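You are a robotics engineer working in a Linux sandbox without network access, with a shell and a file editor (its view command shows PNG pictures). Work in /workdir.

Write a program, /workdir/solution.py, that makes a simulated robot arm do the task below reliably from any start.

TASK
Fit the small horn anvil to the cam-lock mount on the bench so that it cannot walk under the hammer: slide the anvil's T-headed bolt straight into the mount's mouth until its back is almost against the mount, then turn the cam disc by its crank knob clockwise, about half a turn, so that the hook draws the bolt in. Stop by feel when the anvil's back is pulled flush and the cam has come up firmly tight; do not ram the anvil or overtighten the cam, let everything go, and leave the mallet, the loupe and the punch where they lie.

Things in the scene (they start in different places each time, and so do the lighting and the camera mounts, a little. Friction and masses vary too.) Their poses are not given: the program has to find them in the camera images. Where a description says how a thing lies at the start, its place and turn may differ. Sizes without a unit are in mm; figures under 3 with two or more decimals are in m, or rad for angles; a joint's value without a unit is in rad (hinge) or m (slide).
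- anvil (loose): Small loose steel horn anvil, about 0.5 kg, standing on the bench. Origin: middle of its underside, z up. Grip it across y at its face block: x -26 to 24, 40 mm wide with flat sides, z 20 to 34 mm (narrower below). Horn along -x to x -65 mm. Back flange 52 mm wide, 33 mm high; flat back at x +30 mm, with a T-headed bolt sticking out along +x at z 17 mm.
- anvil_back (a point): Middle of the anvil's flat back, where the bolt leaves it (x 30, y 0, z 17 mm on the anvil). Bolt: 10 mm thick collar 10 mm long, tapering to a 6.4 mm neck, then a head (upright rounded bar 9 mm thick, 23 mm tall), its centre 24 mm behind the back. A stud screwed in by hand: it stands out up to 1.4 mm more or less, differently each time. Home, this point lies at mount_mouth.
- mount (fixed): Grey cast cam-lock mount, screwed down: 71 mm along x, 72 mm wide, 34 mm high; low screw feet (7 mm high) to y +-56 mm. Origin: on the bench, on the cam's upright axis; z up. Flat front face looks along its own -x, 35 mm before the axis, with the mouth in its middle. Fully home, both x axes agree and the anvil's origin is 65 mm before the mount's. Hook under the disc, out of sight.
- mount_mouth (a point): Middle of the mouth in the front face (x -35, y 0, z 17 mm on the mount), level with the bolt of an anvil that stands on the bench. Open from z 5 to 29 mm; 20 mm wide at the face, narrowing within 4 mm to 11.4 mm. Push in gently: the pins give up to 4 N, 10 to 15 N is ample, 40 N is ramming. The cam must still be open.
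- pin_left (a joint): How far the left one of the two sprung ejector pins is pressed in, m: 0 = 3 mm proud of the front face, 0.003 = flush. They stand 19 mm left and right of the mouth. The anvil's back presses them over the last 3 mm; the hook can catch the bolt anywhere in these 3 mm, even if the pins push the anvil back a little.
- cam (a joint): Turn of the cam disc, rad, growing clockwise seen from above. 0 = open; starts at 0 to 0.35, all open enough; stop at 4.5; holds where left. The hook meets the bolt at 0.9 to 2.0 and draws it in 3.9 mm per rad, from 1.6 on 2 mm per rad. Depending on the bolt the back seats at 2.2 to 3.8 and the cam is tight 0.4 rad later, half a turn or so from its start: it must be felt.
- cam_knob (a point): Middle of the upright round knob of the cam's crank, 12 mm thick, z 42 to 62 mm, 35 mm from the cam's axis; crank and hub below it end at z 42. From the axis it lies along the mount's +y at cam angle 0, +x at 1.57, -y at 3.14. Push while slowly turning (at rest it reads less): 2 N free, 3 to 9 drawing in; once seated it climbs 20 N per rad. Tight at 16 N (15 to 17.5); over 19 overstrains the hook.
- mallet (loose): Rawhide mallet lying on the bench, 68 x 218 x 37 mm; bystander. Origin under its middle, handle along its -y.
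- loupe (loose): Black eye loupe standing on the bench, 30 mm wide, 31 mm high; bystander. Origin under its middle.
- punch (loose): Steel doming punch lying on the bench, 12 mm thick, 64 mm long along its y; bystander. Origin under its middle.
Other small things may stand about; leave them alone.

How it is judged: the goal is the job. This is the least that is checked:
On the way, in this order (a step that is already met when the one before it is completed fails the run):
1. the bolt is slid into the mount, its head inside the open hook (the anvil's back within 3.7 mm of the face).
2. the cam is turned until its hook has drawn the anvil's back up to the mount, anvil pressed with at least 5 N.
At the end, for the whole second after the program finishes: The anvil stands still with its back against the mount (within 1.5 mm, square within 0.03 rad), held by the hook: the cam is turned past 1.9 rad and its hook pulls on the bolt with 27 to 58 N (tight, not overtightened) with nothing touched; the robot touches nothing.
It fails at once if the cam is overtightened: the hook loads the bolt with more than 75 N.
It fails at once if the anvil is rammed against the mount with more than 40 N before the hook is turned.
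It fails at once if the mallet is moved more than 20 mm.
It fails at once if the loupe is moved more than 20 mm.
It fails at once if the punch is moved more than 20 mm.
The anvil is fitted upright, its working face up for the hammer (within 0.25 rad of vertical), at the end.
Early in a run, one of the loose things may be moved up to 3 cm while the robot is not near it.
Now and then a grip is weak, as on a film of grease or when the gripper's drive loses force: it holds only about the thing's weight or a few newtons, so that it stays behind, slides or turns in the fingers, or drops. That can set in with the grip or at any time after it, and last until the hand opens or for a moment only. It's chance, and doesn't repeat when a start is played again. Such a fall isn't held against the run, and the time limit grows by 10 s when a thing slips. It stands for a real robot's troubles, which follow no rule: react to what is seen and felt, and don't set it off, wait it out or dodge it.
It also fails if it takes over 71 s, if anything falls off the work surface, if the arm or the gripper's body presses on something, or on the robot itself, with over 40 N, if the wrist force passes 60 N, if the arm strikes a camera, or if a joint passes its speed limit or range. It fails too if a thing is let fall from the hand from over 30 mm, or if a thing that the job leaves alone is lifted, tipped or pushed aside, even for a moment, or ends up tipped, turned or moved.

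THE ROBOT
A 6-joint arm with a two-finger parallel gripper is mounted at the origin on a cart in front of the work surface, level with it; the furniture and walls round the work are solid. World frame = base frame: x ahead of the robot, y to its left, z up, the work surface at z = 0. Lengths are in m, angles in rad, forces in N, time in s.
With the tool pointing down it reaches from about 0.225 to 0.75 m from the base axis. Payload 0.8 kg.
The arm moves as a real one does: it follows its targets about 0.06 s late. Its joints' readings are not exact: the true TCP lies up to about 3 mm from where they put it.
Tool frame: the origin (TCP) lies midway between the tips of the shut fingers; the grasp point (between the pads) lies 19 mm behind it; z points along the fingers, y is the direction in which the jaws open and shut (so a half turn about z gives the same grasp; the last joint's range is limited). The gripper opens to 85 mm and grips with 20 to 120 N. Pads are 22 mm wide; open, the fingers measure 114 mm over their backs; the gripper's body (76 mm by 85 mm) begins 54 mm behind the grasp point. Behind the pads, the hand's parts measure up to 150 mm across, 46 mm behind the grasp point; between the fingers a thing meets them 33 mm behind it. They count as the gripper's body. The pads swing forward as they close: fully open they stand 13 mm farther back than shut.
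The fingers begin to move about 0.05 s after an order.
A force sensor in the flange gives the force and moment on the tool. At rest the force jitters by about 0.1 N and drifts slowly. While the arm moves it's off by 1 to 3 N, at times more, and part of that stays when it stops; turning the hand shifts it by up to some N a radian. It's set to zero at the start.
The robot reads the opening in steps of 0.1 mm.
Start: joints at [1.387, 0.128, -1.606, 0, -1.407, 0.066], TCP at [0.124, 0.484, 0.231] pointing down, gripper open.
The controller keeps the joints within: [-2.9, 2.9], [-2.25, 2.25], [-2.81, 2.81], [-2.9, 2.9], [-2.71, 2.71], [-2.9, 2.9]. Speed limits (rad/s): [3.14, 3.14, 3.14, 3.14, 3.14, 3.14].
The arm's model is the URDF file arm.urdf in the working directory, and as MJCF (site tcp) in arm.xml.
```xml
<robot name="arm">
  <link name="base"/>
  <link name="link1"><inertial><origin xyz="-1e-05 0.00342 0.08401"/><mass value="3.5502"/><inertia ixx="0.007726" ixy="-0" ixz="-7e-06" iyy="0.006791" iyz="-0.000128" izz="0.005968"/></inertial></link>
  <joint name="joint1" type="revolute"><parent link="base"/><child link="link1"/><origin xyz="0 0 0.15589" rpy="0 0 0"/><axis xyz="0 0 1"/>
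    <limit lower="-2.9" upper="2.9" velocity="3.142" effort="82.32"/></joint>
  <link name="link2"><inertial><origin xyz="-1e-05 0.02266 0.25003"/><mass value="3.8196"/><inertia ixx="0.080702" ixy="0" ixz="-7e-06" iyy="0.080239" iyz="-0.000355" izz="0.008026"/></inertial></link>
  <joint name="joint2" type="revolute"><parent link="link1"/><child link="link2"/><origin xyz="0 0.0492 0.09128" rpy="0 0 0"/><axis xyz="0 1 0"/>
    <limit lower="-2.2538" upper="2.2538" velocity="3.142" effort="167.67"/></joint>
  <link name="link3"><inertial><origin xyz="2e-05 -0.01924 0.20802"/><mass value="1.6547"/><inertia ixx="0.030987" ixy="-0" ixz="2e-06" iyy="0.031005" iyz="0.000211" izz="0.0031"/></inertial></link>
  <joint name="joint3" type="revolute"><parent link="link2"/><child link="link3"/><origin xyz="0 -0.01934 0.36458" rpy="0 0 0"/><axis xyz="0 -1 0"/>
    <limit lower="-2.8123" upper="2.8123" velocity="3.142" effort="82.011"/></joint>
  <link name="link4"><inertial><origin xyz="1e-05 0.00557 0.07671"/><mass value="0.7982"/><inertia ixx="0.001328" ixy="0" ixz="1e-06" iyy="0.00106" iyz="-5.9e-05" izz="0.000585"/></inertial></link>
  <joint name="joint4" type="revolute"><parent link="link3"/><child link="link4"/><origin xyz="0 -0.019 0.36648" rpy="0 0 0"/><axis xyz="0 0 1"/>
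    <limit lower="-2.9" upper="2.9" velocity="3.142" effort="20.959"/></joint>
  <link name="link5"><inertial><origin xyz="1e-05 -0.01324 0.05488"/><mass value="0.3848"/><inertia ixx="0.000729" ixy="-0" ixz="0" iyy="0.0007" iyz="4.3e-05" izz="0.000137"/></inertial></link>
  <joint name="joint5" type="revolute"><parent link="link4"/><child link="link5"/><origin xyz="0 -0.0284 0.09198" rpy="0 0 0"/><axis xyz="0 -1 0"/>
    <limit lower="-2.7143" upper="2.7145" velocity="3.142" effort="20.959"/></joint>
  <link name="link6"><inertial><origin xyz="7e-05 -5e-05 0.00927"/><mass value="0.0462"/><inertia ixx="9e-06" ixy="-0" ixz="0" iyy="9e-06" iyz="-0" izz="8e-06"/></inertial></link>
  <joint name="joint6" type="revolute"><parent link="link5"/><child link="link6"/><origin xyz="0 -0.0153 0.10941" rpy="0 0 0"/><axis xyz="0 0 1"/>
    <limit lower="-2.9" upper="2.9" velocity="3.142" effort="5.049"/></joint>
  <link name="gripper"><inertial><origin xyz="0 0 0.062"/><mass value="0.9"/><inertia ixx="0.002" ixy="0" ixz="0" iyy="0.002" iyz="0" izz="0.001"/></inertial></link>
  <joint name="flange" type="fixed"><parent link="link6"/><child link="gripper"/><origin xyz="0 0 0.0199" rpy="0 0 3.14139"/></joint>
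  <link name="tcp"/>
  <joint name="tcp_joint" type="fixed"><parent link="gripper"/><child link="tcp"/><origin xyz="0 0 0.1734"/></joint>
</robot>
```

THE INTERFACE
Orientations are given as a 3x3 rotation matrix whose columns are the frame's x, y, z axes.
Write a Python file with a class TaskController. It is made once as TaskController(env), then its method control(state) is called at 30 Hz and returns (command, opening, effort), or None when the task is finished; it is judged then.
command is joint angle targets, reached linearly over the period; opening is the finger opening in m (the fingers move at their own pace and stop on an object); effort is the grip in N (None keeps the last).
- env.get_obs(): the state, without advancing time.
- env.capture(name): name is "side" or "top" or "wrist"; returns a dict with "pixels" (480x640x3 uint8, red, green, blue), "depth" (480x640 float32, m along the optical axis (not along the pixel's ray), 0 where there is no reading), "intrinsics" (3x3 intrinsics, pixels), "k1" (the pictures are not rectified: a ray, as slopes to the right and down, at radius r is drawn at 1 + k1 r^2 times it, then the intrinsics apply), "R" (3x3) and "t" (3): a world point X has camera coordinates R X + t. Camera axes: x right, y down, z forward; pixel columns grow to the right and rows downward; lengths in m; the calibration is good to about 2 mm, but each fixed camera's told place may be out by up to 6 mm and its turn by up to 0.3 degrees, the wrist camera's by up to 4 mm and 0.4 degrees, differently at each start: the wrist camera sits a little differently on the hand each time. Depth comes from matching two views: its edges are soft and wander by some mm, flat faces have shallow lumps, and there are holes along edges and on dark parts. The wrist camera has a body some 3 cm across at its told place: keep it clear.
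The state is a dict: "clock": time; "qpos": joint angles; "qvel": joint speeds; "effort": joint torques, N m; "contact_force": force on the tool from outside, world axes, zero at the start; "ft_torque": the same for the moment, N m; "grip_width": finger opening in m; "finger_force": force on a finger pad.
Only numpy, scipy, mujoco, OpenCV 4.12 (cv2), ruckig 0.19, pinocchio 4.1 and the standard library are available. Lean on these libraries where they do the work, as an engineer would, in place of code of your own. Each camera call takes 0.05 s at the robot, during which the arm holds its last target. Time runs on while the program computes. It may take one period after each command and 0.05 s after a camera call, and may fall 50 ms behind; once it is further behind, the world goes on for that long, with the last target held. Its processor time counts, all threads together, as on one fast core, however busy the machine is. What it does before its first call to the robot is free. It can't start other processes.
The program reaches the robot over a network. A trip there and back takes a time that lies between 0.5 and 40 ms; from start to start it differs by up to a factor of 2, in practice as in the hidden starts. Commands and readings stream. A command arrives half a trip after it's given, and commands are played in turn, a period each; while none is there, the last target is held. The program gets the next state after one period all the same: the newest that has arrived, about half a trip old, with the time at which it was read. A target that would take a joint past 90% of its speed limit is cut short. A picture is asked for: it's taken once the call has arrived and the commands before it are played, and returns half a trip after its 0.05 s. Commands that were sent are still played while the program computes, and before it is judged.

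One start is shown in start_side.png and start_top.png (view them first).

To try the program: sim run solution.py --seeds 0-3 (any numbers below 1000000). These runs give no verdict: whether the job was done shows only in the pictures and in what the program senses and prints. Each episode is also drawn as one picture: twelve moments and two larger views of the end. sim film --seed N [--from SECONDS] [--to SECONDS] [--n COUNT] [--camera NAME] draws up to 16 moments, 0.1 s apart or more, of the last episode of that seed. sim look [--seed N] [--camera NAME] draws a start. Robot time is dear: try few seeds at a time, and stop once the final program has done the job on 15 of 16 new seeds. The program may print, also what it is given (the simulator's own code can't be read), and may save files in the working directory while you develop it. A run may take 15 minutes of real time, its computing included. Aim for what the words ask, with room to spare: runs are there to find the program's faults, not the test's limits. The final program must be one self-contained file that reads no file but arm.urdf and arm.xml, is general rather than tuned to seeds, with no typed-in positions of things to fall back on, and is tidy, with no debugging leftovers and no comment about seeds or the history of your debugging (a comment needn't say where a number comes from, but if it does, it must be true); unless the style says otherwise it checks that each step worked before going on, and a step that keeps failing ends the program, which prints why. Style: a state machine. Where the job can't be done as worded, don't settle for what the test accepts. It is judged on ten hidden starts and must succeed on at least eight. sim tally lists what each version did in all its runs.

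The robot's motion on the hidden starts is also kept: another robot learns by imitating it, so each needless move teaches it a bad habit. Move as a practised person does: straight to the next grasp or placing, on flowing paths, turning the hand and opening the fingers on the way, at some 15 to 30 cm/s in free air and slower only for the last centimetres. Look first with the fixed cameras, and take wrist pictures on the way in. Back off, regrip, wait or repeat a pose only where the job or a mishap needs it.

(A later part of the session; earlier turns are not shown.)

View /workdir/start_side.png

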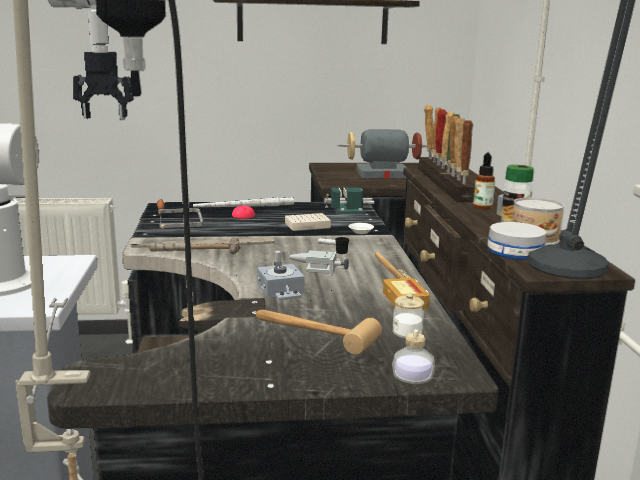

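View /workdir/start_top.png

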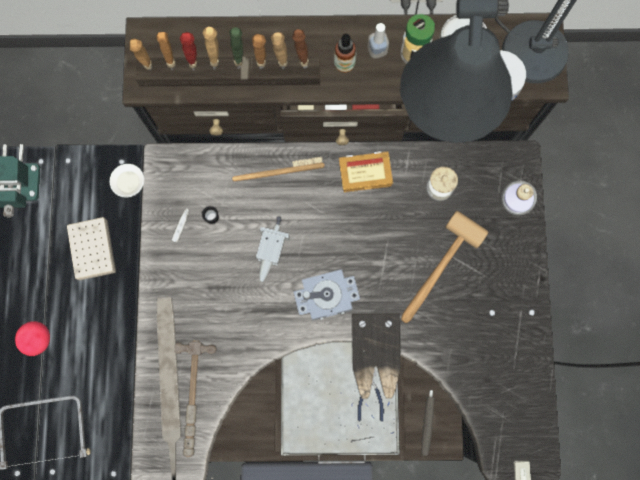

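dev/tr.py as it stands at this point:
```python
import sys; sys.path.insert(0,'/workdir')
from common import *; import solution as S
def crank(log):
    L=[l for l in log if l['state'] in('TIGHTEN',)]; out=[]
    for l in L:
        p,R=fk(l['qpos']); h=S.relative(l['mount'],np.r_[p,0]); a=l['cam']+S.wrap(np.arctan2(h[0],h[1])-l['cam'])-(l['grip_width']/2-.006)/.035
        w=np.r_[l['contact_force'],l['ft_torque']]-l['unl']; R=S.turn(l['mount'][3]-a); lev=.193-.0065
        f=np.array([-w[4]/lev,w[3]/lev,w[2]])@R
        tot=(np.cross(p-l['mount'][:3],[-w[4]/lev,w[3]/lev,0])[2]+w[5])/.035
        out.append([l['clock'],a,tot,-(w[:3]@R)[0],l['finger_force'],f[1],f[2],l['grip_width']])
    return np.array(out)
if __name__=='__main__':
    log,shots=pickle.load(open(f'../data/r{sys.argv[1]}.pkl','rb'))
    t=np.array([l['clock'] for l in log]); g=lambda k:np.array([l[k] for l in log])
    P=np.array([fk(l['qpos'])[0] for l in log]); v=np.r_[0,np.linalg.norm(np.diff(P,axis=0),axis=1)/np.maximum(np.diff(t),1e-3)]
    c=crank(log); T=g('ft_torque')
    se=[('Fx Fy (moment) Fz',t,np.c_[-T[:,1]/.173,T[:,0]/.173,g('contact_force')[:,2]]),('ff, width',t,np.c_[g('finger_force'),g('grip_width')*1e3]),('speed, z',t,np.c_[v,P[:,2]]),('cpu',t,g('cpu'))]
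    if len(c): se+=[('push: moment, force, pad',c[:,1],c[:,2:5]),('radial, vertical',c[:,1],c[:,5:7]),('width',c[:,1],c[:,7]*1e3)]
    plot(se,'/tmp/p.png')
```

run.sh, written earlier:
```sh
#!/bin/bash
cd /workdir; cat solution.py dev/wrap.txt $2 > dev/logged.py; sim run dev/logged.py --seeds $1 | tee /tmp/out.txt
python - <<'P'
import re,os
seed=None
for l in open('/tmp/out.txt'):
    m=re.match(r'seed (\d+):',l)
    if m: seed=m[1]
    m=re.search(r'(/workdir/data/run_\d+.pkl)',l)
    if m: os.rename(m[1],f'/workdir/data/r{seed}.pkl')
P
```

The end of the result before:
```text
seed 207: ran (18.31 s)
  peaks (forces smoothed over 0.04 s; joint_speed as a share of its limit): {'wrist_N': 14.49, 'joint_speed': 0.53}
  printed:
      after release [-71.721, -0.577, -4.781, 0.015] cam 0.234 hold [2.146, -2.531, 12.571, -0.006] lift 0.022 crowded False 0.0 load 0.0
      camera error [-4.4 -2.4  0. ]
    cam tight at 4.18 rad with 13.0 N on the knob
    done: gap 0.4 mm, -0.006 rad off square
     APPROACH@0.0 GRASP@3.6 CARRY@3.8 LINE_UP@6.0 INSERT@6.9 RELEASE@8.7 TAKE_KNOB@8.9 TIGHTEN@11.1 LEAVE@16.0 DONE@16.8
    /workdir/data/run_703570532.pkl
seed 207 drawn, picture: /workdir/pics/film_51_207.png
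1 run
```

```bash
cd /workdir/dev && python tr.py 207; cat f1.txt
```

View /tmp/p.png

```text
# faults: drop in mid carry, a tilt report at line-up, a bolt aimed wide, a false jam
_B2=TaskController; _loc=locate; F=Counter()
def locate(p,shape,g,reach,swing):
    a,sl=_loc(p,shape,g,reach,swing)
    if shape is ANVIL and reach==0.02:
        F['lu']+=1
        if F['lu']==1: sl=sl+.1
        if F['lu']==2: a=compose(a,[0,.012,0,0])
    return a,sl
class TaskController(_B2):
    def control(s,o):
        r=super().control(o)
        if s.state is State.CARRY and not F['drop'] and len(s.motion.strokes)==1 and s.motion.strokes[0].time>.5: F['drop']=1; F['n']=3
        if F['n']>0 and r: F['n']-=1; return r[0],.055,r[2]
        return r
    def _crank(s,rate):
        a,p=yield from super()._crank(rate)
        if rate>0 and a>1.5 and not F['jam']: F['jam']=1; p=16
        if rate>0 and a>2.0 and F['jam'] and not F['gave']: F['gave']=1; s.opening=.03
        return a,p
```

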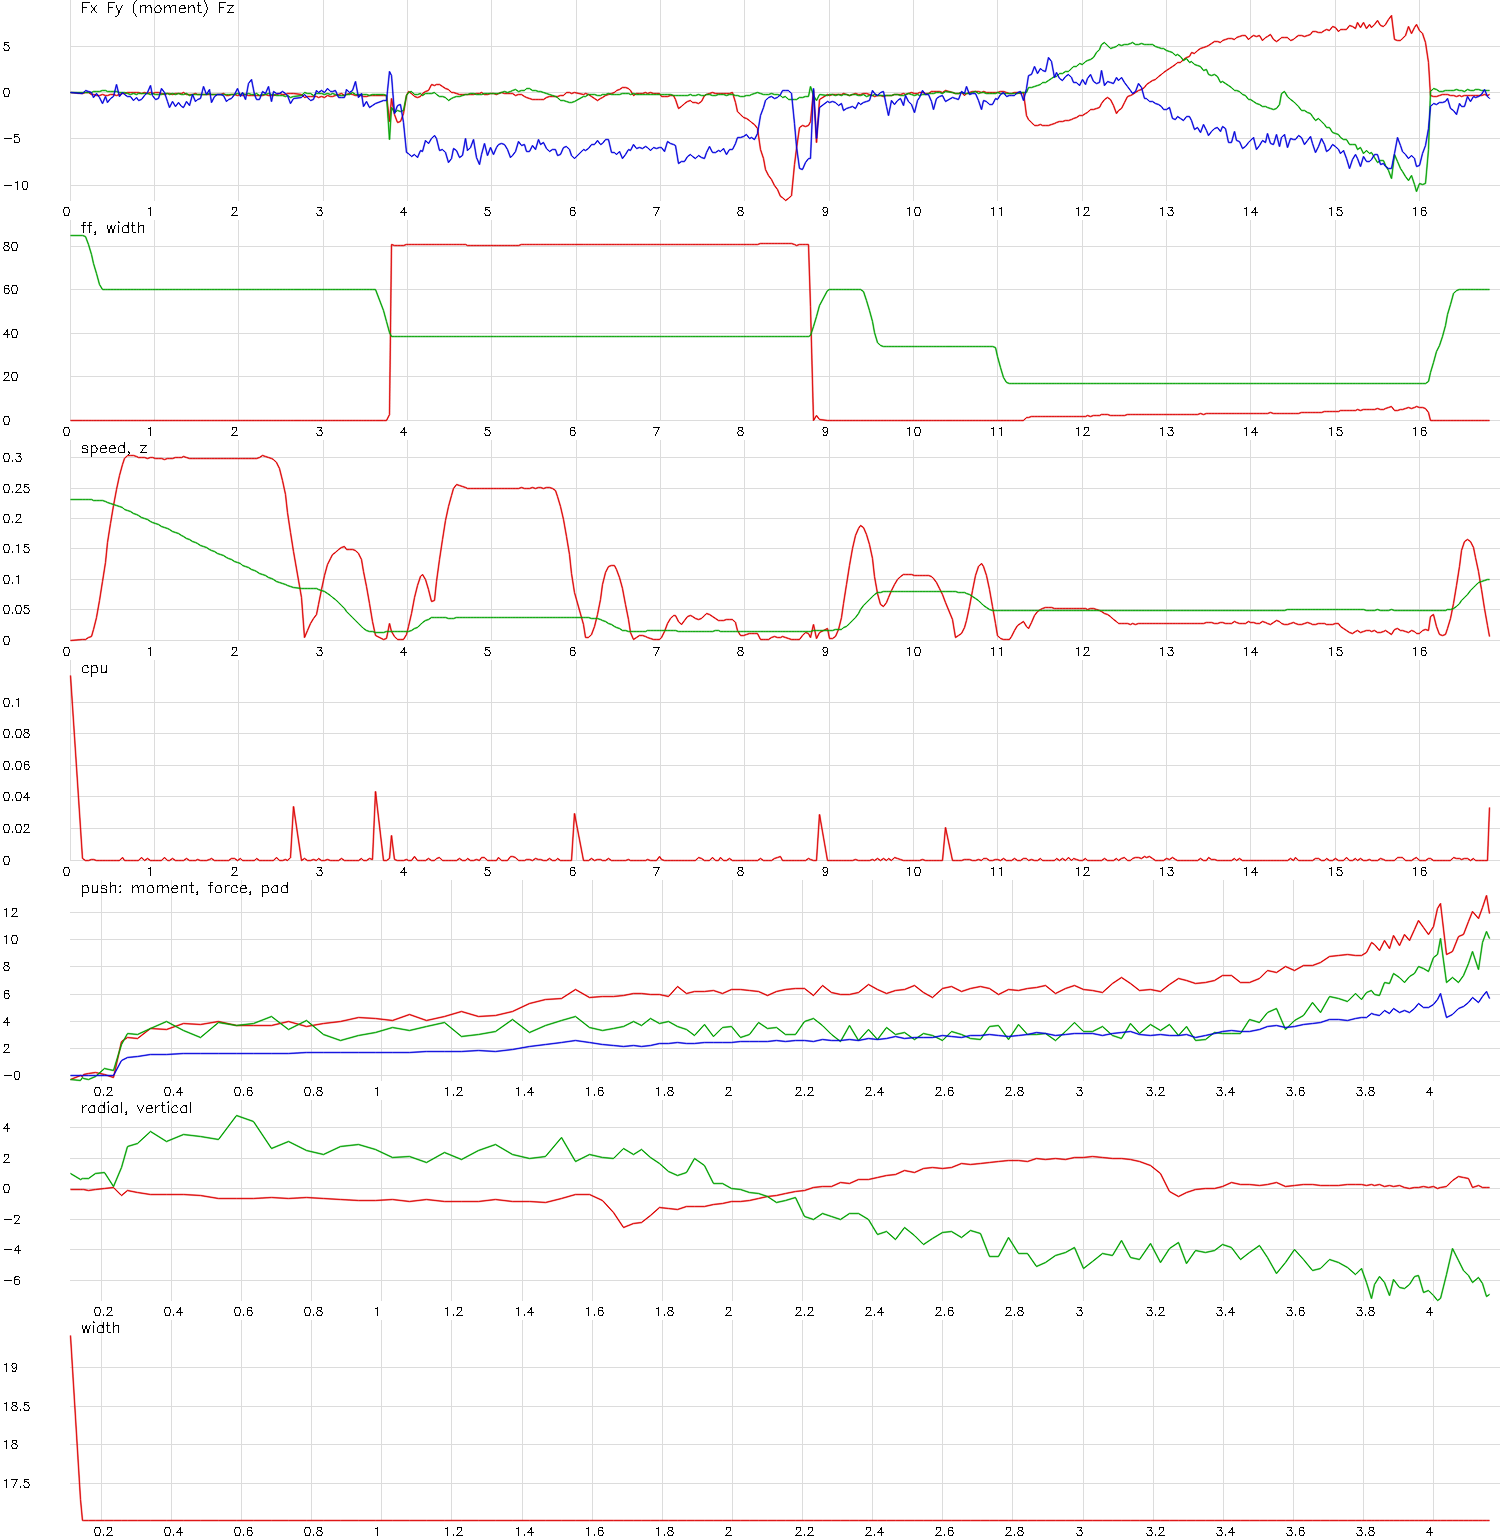

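```bash
cd /workdir/dev && cat pull.txt; cat pull3.py; cat rule.py; ls -la ../data
```

```text
def _solve(self, pose, joints):
    wanted = Rotation.from_rotvec(getattr(self,'corr',np.zeros(3))).as_matrix() @ (turn(pose[3]) * [1, -1, -1])
    jacobian = np.zeros((6, 6))
    for _ in range(3):
        position, rotation = self.frame(joints)
        mujoco.mj_comPos(self.model, self.data)
        mujoco.mj_jacSite(self.model, self.data, jacobian[:3], jacobian[3:], self.site)
        error = np.r_[pose[:3] - position, Rotation.from_matrix(wanted @ rotation.T).as_rotvec()]
        joints = joints + np.linalg.solve(jacobian.T @ jacobian + 1e-6 * np.eye(6), jacobian.T @ error)
    return joints
Arm.solve=_solve
_leave0=TaskController._leave
def _leave(self):
    yield from _leave0(self)
    g=compose(self.mount,[HOME_X,0.0007,0,0]); g=raised(compose(g,GRASP),GRASP[2])
    self.motion.to(raised(g,CLEAR_Z),.2); yield from self._move(); self.opening=.056
    self.motion.to(g,.15); yield from self._move()
    for i in range(5): yield
    z=self._wrench(4); self.opening=0
    for i in range(10): yield
    R0=self.arm.frame(self.obs['qpos'])[1]; self.arm.corr=np.zeros(3)
    ax=turn(self.mount[3]); rec=[]; X=place(self.mount,grid(np.arange(-.1,.04,.0002),np.arange(-.04,.04,.0002),TOP))
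    sgn=-1
    for i in range(260):
        f=self._force(z,self.mount[3])
        e=Rotation.from_matrix(R0@self.arm.frame(self.obs['qpos'])[1].T).as_rotvec(); self.arm.corr+=.15*e
        if i%3==0 and (f[0]>10 or i<9):
            im=_pic(self).sample(X)[0].mean(2).astype(np.uint8); o=self.env.get_obs(); rec.append((np.r_[-(o['ft_torque'][1]-z[4]),o['ft_torque'][0]-z[3],0]@ax/.177,(o['contact_force']-z[:3])@ax,sgn,im,e))
        if np.linalg.norm(self.wrenches[-1][:3]-z[:3])>54 or i>130: sgn=1
        if sgn>0 and f[0]<2: break
        self.motion.shift(np.r_[ax@[sgn*(.009 if sgn<0 else .010),.0006*np.clip(f[1],-10,10),.0006*np.clip(f[2],-10,10)]*DT,0]); yield
    self.shots.append(('PULL',(0,0),self.obs['clock'],rec))
    yield from self._open(.056)
    self.arm.corr=np.zeros(3)
    self.motion.to(raised(self.motion.goal, CLEAR_Z), 0.2); yield from self._move()
    return State.DONE
TaskController._leave=_leave
def _pic(self):
    p=Picture(self.env.env.capture('wrist')); p.eye+=turn(self.mount[3])@self.camera_error; return p
from cmp import *
se=[]
R=lambda x:int((x+100)/.2); C=lambda y:int((y+40)/.2)
def gaps(ref,ims):
    p=cv2.GaussianBlur(ref,(0,0),3)[R(-62):R(-44),C(-17):C(-3)]; i,j=np.unravel_index(p.argmin(),p.shape); sh=np.float32([[1,0,-(C(-17)+j-C(-9.5))],[0,1,-(R(-62)+i-R(-53))]]); W=lambda a:cv2.warpAffine(a,sh,a.shape[::-1],borderMode=1); ref=W(ref); ims=[W(a) for a in ims]
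    ref=ref.astype(np.float32); rr,cc=np.mgrid[:ref.shape[0],:ref.shape[1]]; x=rr*.2-100;y=cc*.2-40
    mm=(x>-33)&(x<33)&(np.hypot(x,y)>19)&~((y<-8)&(x>-33)&(x<12)&(abs(y)>0)&(np.hypot(x,y)>12))&(abs(y)<38.5)
    am=(x>-58)&(x<-48)&(abs(y)<15); out=[]; H=np.eye(3,dtype=np.float32)
    for im in ims:
        im=im.astype(np.float32)
        _,H=cv2.findTransformECC(ref,im,H,cv2.MOTION_HOMOGRAPHY,(3,40,1e-7),mm.astype(np.uint8),5)
        w=cv2.warpPerspective(im,H,ref.shape[::-1],flags=cv2.INTER_LINEAR|cv2.WARP_INVERSE_MAP)
        def cen(x0,x1,y0,y1):
            p=w[R(x0):R(x1),C(y0):C(y1)]; p=np.maximum(np.median(p)*.8+p.min()*.2-p,0); return x0+.2*(p.sum(1)@np.arange(len(p)))/p.sum()
        out.append(cen(-33.3,-27,-4,4)-(cen(-58,-48,6,15)+cen(-58,-48,-15,-6))/2)
    return np.array(out)
for s in sys.argv[1:]:
    log,shots=pickle.load(open(f'../data/r{s}.pkl','rb')); c=crank(log); k=c[:,1]>1.3
    o=np.array([padpush(l) for l in log if l['state']=='TIGHTEN']); se.append((s+' push',c[k,1],np.c_[c[k,2],o[k,0],o[k,3]])); print(s,'weight',np.mean([l['contact_force'][2] for l in log if l['state']=='CARRY'][8:]))
    for x in shots:
        if x[0]!='PULL': continue
        g=gaps(x[3][2][3],[y[3] for y in x[3]]); se.append((f'{s} {np.round(x[1],2)} gap vs pull',[y[1][0] for y in x[3]],g))
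plot(se,'/tmp/p.png',H=min(300,1900//len(se)))
from cmp import *
# seed: (angle, hook pull from the pull test, N per rad)
cal={'2b':(4.12,46.5,37),'2c':(4.12,46.5,37),'3c':(3.19,34,45),'3':(3.19,34,45),'4':(3.61,47,37),'0':(3.92,42,42),'5':(3.64,51,38),'8':(3.52,46,37),'11':(4.26,54,34),'17':(3.07,40,36),'22':(3.82,44,39),'23':(3.37,48,45)}
T={}
for s in cal:
    log,_=pickle.load(open(f'../data/r{s}.pkl','rb')); c=crank(log); T[s]=(c[:,1],np.array([padpush(l)[0] for l in log if l['state']=='TIGHTEN']))
def run(rule):
    out=[]
    for s,(a,p) in T.items():
        peak=0; seated=np.inf; stop=None; seen=[]
        for x,y in zip(a,p):
            if x<.8: continue
            peak=max(peak,y)
            if y>4.2: seen.append(y)
            S_,turn_,firm=rule(np.array(seen) if seen else np.array([5.]))
            if peak>S_: seated=min(seated,x)
            if peak>=(firm if x>seated+turn_ else 15): stop=x; break
        if stop is None: stop=max(a[-1],min(seated+turn_,a[-1]+.1))
        out.append(cal[s][1]+cal[s][2]*(stop+.025-cal[s][0]))
    return np.array(out)
print(list(T)); print('drag',[round(float(np.percentile(p[(p>4.2)&(p<10)],30)),1) for a,p in T.values()])
for n,r in {'11/.3':lambda v:(11,.3,12.5),'11/.25':lambda v:(11,.25,12.5),'q30+4/.35':lambda v:(np.percentile(v,30)+4,.35,12),'q30*1.6/.45':lambda v:(np.percentile(v,30)*1.6,.45,12),'q30+4/.4':lambda v:(np.percentile(v,30)+4,.4,12),'q30+3.5/.4':lambda v:(np.percentile(v,30)+3.5,.4,11.5),'q25+3/.5':lambda v:(np.percentile(v,25)+3,.5,11.5)}.items():
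    o=run(r); print(f'{n:12s}',o.round(0),o.mean().round(1),o.std().round(1))
total 997280
drwxr-xr-x 2 agent agent     4096 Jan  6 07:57 .
drwxr-xr-x 5 agent agent     4096 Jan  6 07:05 ..
-rw-r--r-- 1 agent agent 24250394 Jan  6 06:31 ex_641.pkl
-rw-r--r-- 1 agent agent 36790096 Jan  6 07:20 r0.pkl
-rw-r--r-- 1 agent agent 26096576 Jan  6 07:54 r101.pkl
-rw-r--r-- 1 agent agent 21777420 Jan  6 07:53 r103.pkl
-rw-r--r-- 1 agent agent 37371019 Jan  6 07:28 r11.pkl
-rw-r--r-- 1 agent agent 22732718 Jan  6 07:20 r14.pkl
-rw-r--r-- 1 agent agent 37906479 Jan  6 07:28 r17.pkl
-rw-r--r-- 1 agent agent 52001514 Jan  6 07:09 r2.pkl
-rw-r--r-- 1 agent agent 21783139 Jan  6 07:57 r207.pkl
-rw-r--r-- 1 agent agent 21774042 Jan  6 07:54 r211.pkl
-rw-r--r-- 1 agent agent 37338669 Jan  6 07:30 r22.pkl
-rw-r--r-- 1 agent agent 36767840 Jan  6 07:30 r23.pkl
-rw-r--r-- 1 agent agent 21760472 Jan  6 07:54 r237.pkl
-rw-r--r-- 1 agent agent 21767902 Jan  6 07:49 r277.pkl
-rw-r--r-- 1 agent agent 21745807 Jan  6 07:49 r290.pkl
-rw-r--r-- 1 agent agent 19644262 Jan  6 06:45 r2a.pkl
-rw-r--r-- 1 agent agent 19695268 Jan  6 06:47 r2b.pkl
-rw-r--r-- 1 agent agent 67062704 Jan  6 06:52 r2c.pkl
-rw-r--r-- 1 agent agent 51068736 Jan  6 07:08 r3.pkl
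-rw-r--r-- 1 agent agent 21774799 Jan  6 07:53 r317.pkl
-rw-r--r-- 1 agent agent 21801312 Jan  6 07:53 r326.pkl
-rw-r--r-- 1 agent agent 19648431 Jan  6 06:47 r3b.pkl
-rw-r--r-- 1 agent agent 67040418 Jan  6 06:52 r3c.pkl
-rw-r--r-- 1 agent agent 56293073 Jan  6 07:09 r4.pkl
-rw-r--r-- 1 agent agent 36224157 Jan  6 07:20 r5.pkl
-rw-r--r-- 1 agent agent 22758563 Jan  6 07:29 r6.pkl
-rw-r--r-- 1 agent agent 45723508 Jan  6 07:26 r7.pkl
-rw-r--r-- 1 agent agent 37624741 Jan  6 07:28 r8.pkl
-rw-r--r-- 1 agent agent 67108864 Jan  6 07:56 run_496460311.pkl
-rw-r--r-- 1 agent agent  6453052 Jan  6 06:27 s0.pkl
-rw-r--r-- 1 agent agent  6453052 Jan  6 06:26 s1.pkl
-rw-r--r-- 1 agent agent  6453052 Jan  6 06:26 s2.pkl
-rw-r--r-- 1 agent agent  6453052 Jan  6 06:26 s3.pkl
```

```bash
cd /workdir && rm data/run_496460311.pkl; dev/run.sh 211,237 dev/pull.txt && cd dev && python pull3.py 211 237
```

```bash
cd /workdir && dev/run.sh 7 dev/f1.txt
```

View /tmp/p.png

```text
seed 211: ran (31.6 s)
  peaks (forces smoothed over 0.04 s; joint_speed as a share of its limit): {'wrist_N': 54.57, 'joint_speed': 0.55}
  printed:
      after release [-67.666, -0.537, -0.341, 0.002] cam 0.022 hold [2.671, -0.782, 12.639, 0.002] lift 0.022 crowded False 0.0 load 3.5
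      camera error [-2.3 -0.4  0. ]
    cam tight at 3.89 rad with 12.9 N on the knob
    done: gap 0.8 mm, -0.002 rad off square
     APPROACH@0.0 GRASP@3.6 CARRY@3.8 LINE_UP@5.8 INSERT@6.8 RELEASE@8.5 TAKE_KNOB@8.7 TIGHTEN@11.0 LEAVE@15.5 DONE@30.2
    /workdir/data/run_110037470.pkl
seed 237: ran (27.89 s)
  peaks (forces smoothed over 0.04 s; joint_speed as a share of its limit): {'wrist_N': 16.58, 'joint_speed': 0.55}
  printed:
      after release [-66.837, 1.145, -0.229, -0.001] cam 0.109 hold [1.673, -0.198, 11.809, 0.002] lift 0.022 crowded False 0.0 load 3.5
      camera error [1.1 0.  0. ]
    cam tight at 3.55 rad with 13.5 N on the knob
    done: gap 0.8 mm, 0.003 rad off square
     APPROACH@0.0 GRASP@3.5 CARRY@3.7 LINE_UP@5.6 INSERT@6.6 RELEASE@8.3 TAKE_KNOB@8.5 TIGHTEN@10.8 LEAVE@14.7 DONE@26.5
    /workdir/data/run_893284837.pkl
seed 211 drawn, picture: /workdir/pics/film_53_211.png
seed 237 drawn, picture: /workdir/pics/film_53_237.png
2 run
211 weight -4.288809019958625
237 weight -6.16733092186158
```

```text
seed 7: ran (35.29 s)
  peaks (forces smoothed over 0.04 s; joint_speed as a share of its limit): {'wrist_N': 20.25, 'joint_speed': 0.53}
  printed:
    4.5 s, CARRY: the grip gave way, or the anvil bumped; going to PUT_DOWN
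    7.9 s, LINE_UP: the anvil has slipped in the fingers; going to PUT_DOWN
    13.2 s, INSERT: the bolt stuck 27 mm short; going to LINE_UP
      after release [-67.123, 0.364, -0.342, -0.001] cam 0.007 hold [2.067, -1.552, 12.722, -0.001] lift 0.022 crowded False 0.0 load 0.0
      camera error [-0.2 -1.3  0. ]
    19.6 s, TIGHTEN: the cam jammed at 1.51 rad; going to OPEN_CAM
      after release [-67.333, 0.743, -0.335, -0.002] cam 0.088 hold [2.0, 0.0, 14.0, 0.0] lift 0.022 crowded False 0.0 load 0.0
      camera error [-0.2 -1.3  0. ]
    29.4 s, TIGHTEN: the fingers gave way; going to TAKE_KNOB
      after release [-67.298, 0.795, -0.335, -0.002] cam 2.035 hold [2.0, 0.0, 14.0, 0.0] lift 0.022 crowded False 0.0 load 0.0
      camera error [-0.2 -1.3  0. ]
    cam tight at 3.12 rad with 15.4 N on the knob
    done: gap 0.0 mm, 0.002 rad off square
     APPROACH@0.0 GRASP@3.2 CARRY@3.5 PUT_DOWN@4.5 REGRIP@4.5 APPROACH@5.0 GRASP@6.3 CARRY@6.5 LINE_UP@7.9 PUT_DOWN@7.9 REGRIP@9.7 APPROACH@10.0 GRASP@10.4 CARRY@10.6 LINE_UP@11.1 INSERT@12.1 LINE_UP@13.2 INSERT@14.0 RELEASE@15.8 TAKE_KNOB@15.9 TIGHTEN@18.3 OPEN_CAM@19.6 REGRIP@21.2 APPROACH@21.8 GRASP@23.8 INSERT@24.0 RELEASE@24.8 TAKE_KNOB@24.9 TIGHTEN@27.2 TAKE_KNOB@29.4 TIGHTEN@30.8 LEAVE@33.0 DONE@33.8
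    /workdir/data/run_222154288.pkl
seed 7 drawn, picture: /workdir/pics/film_54_7.png
1 run
```

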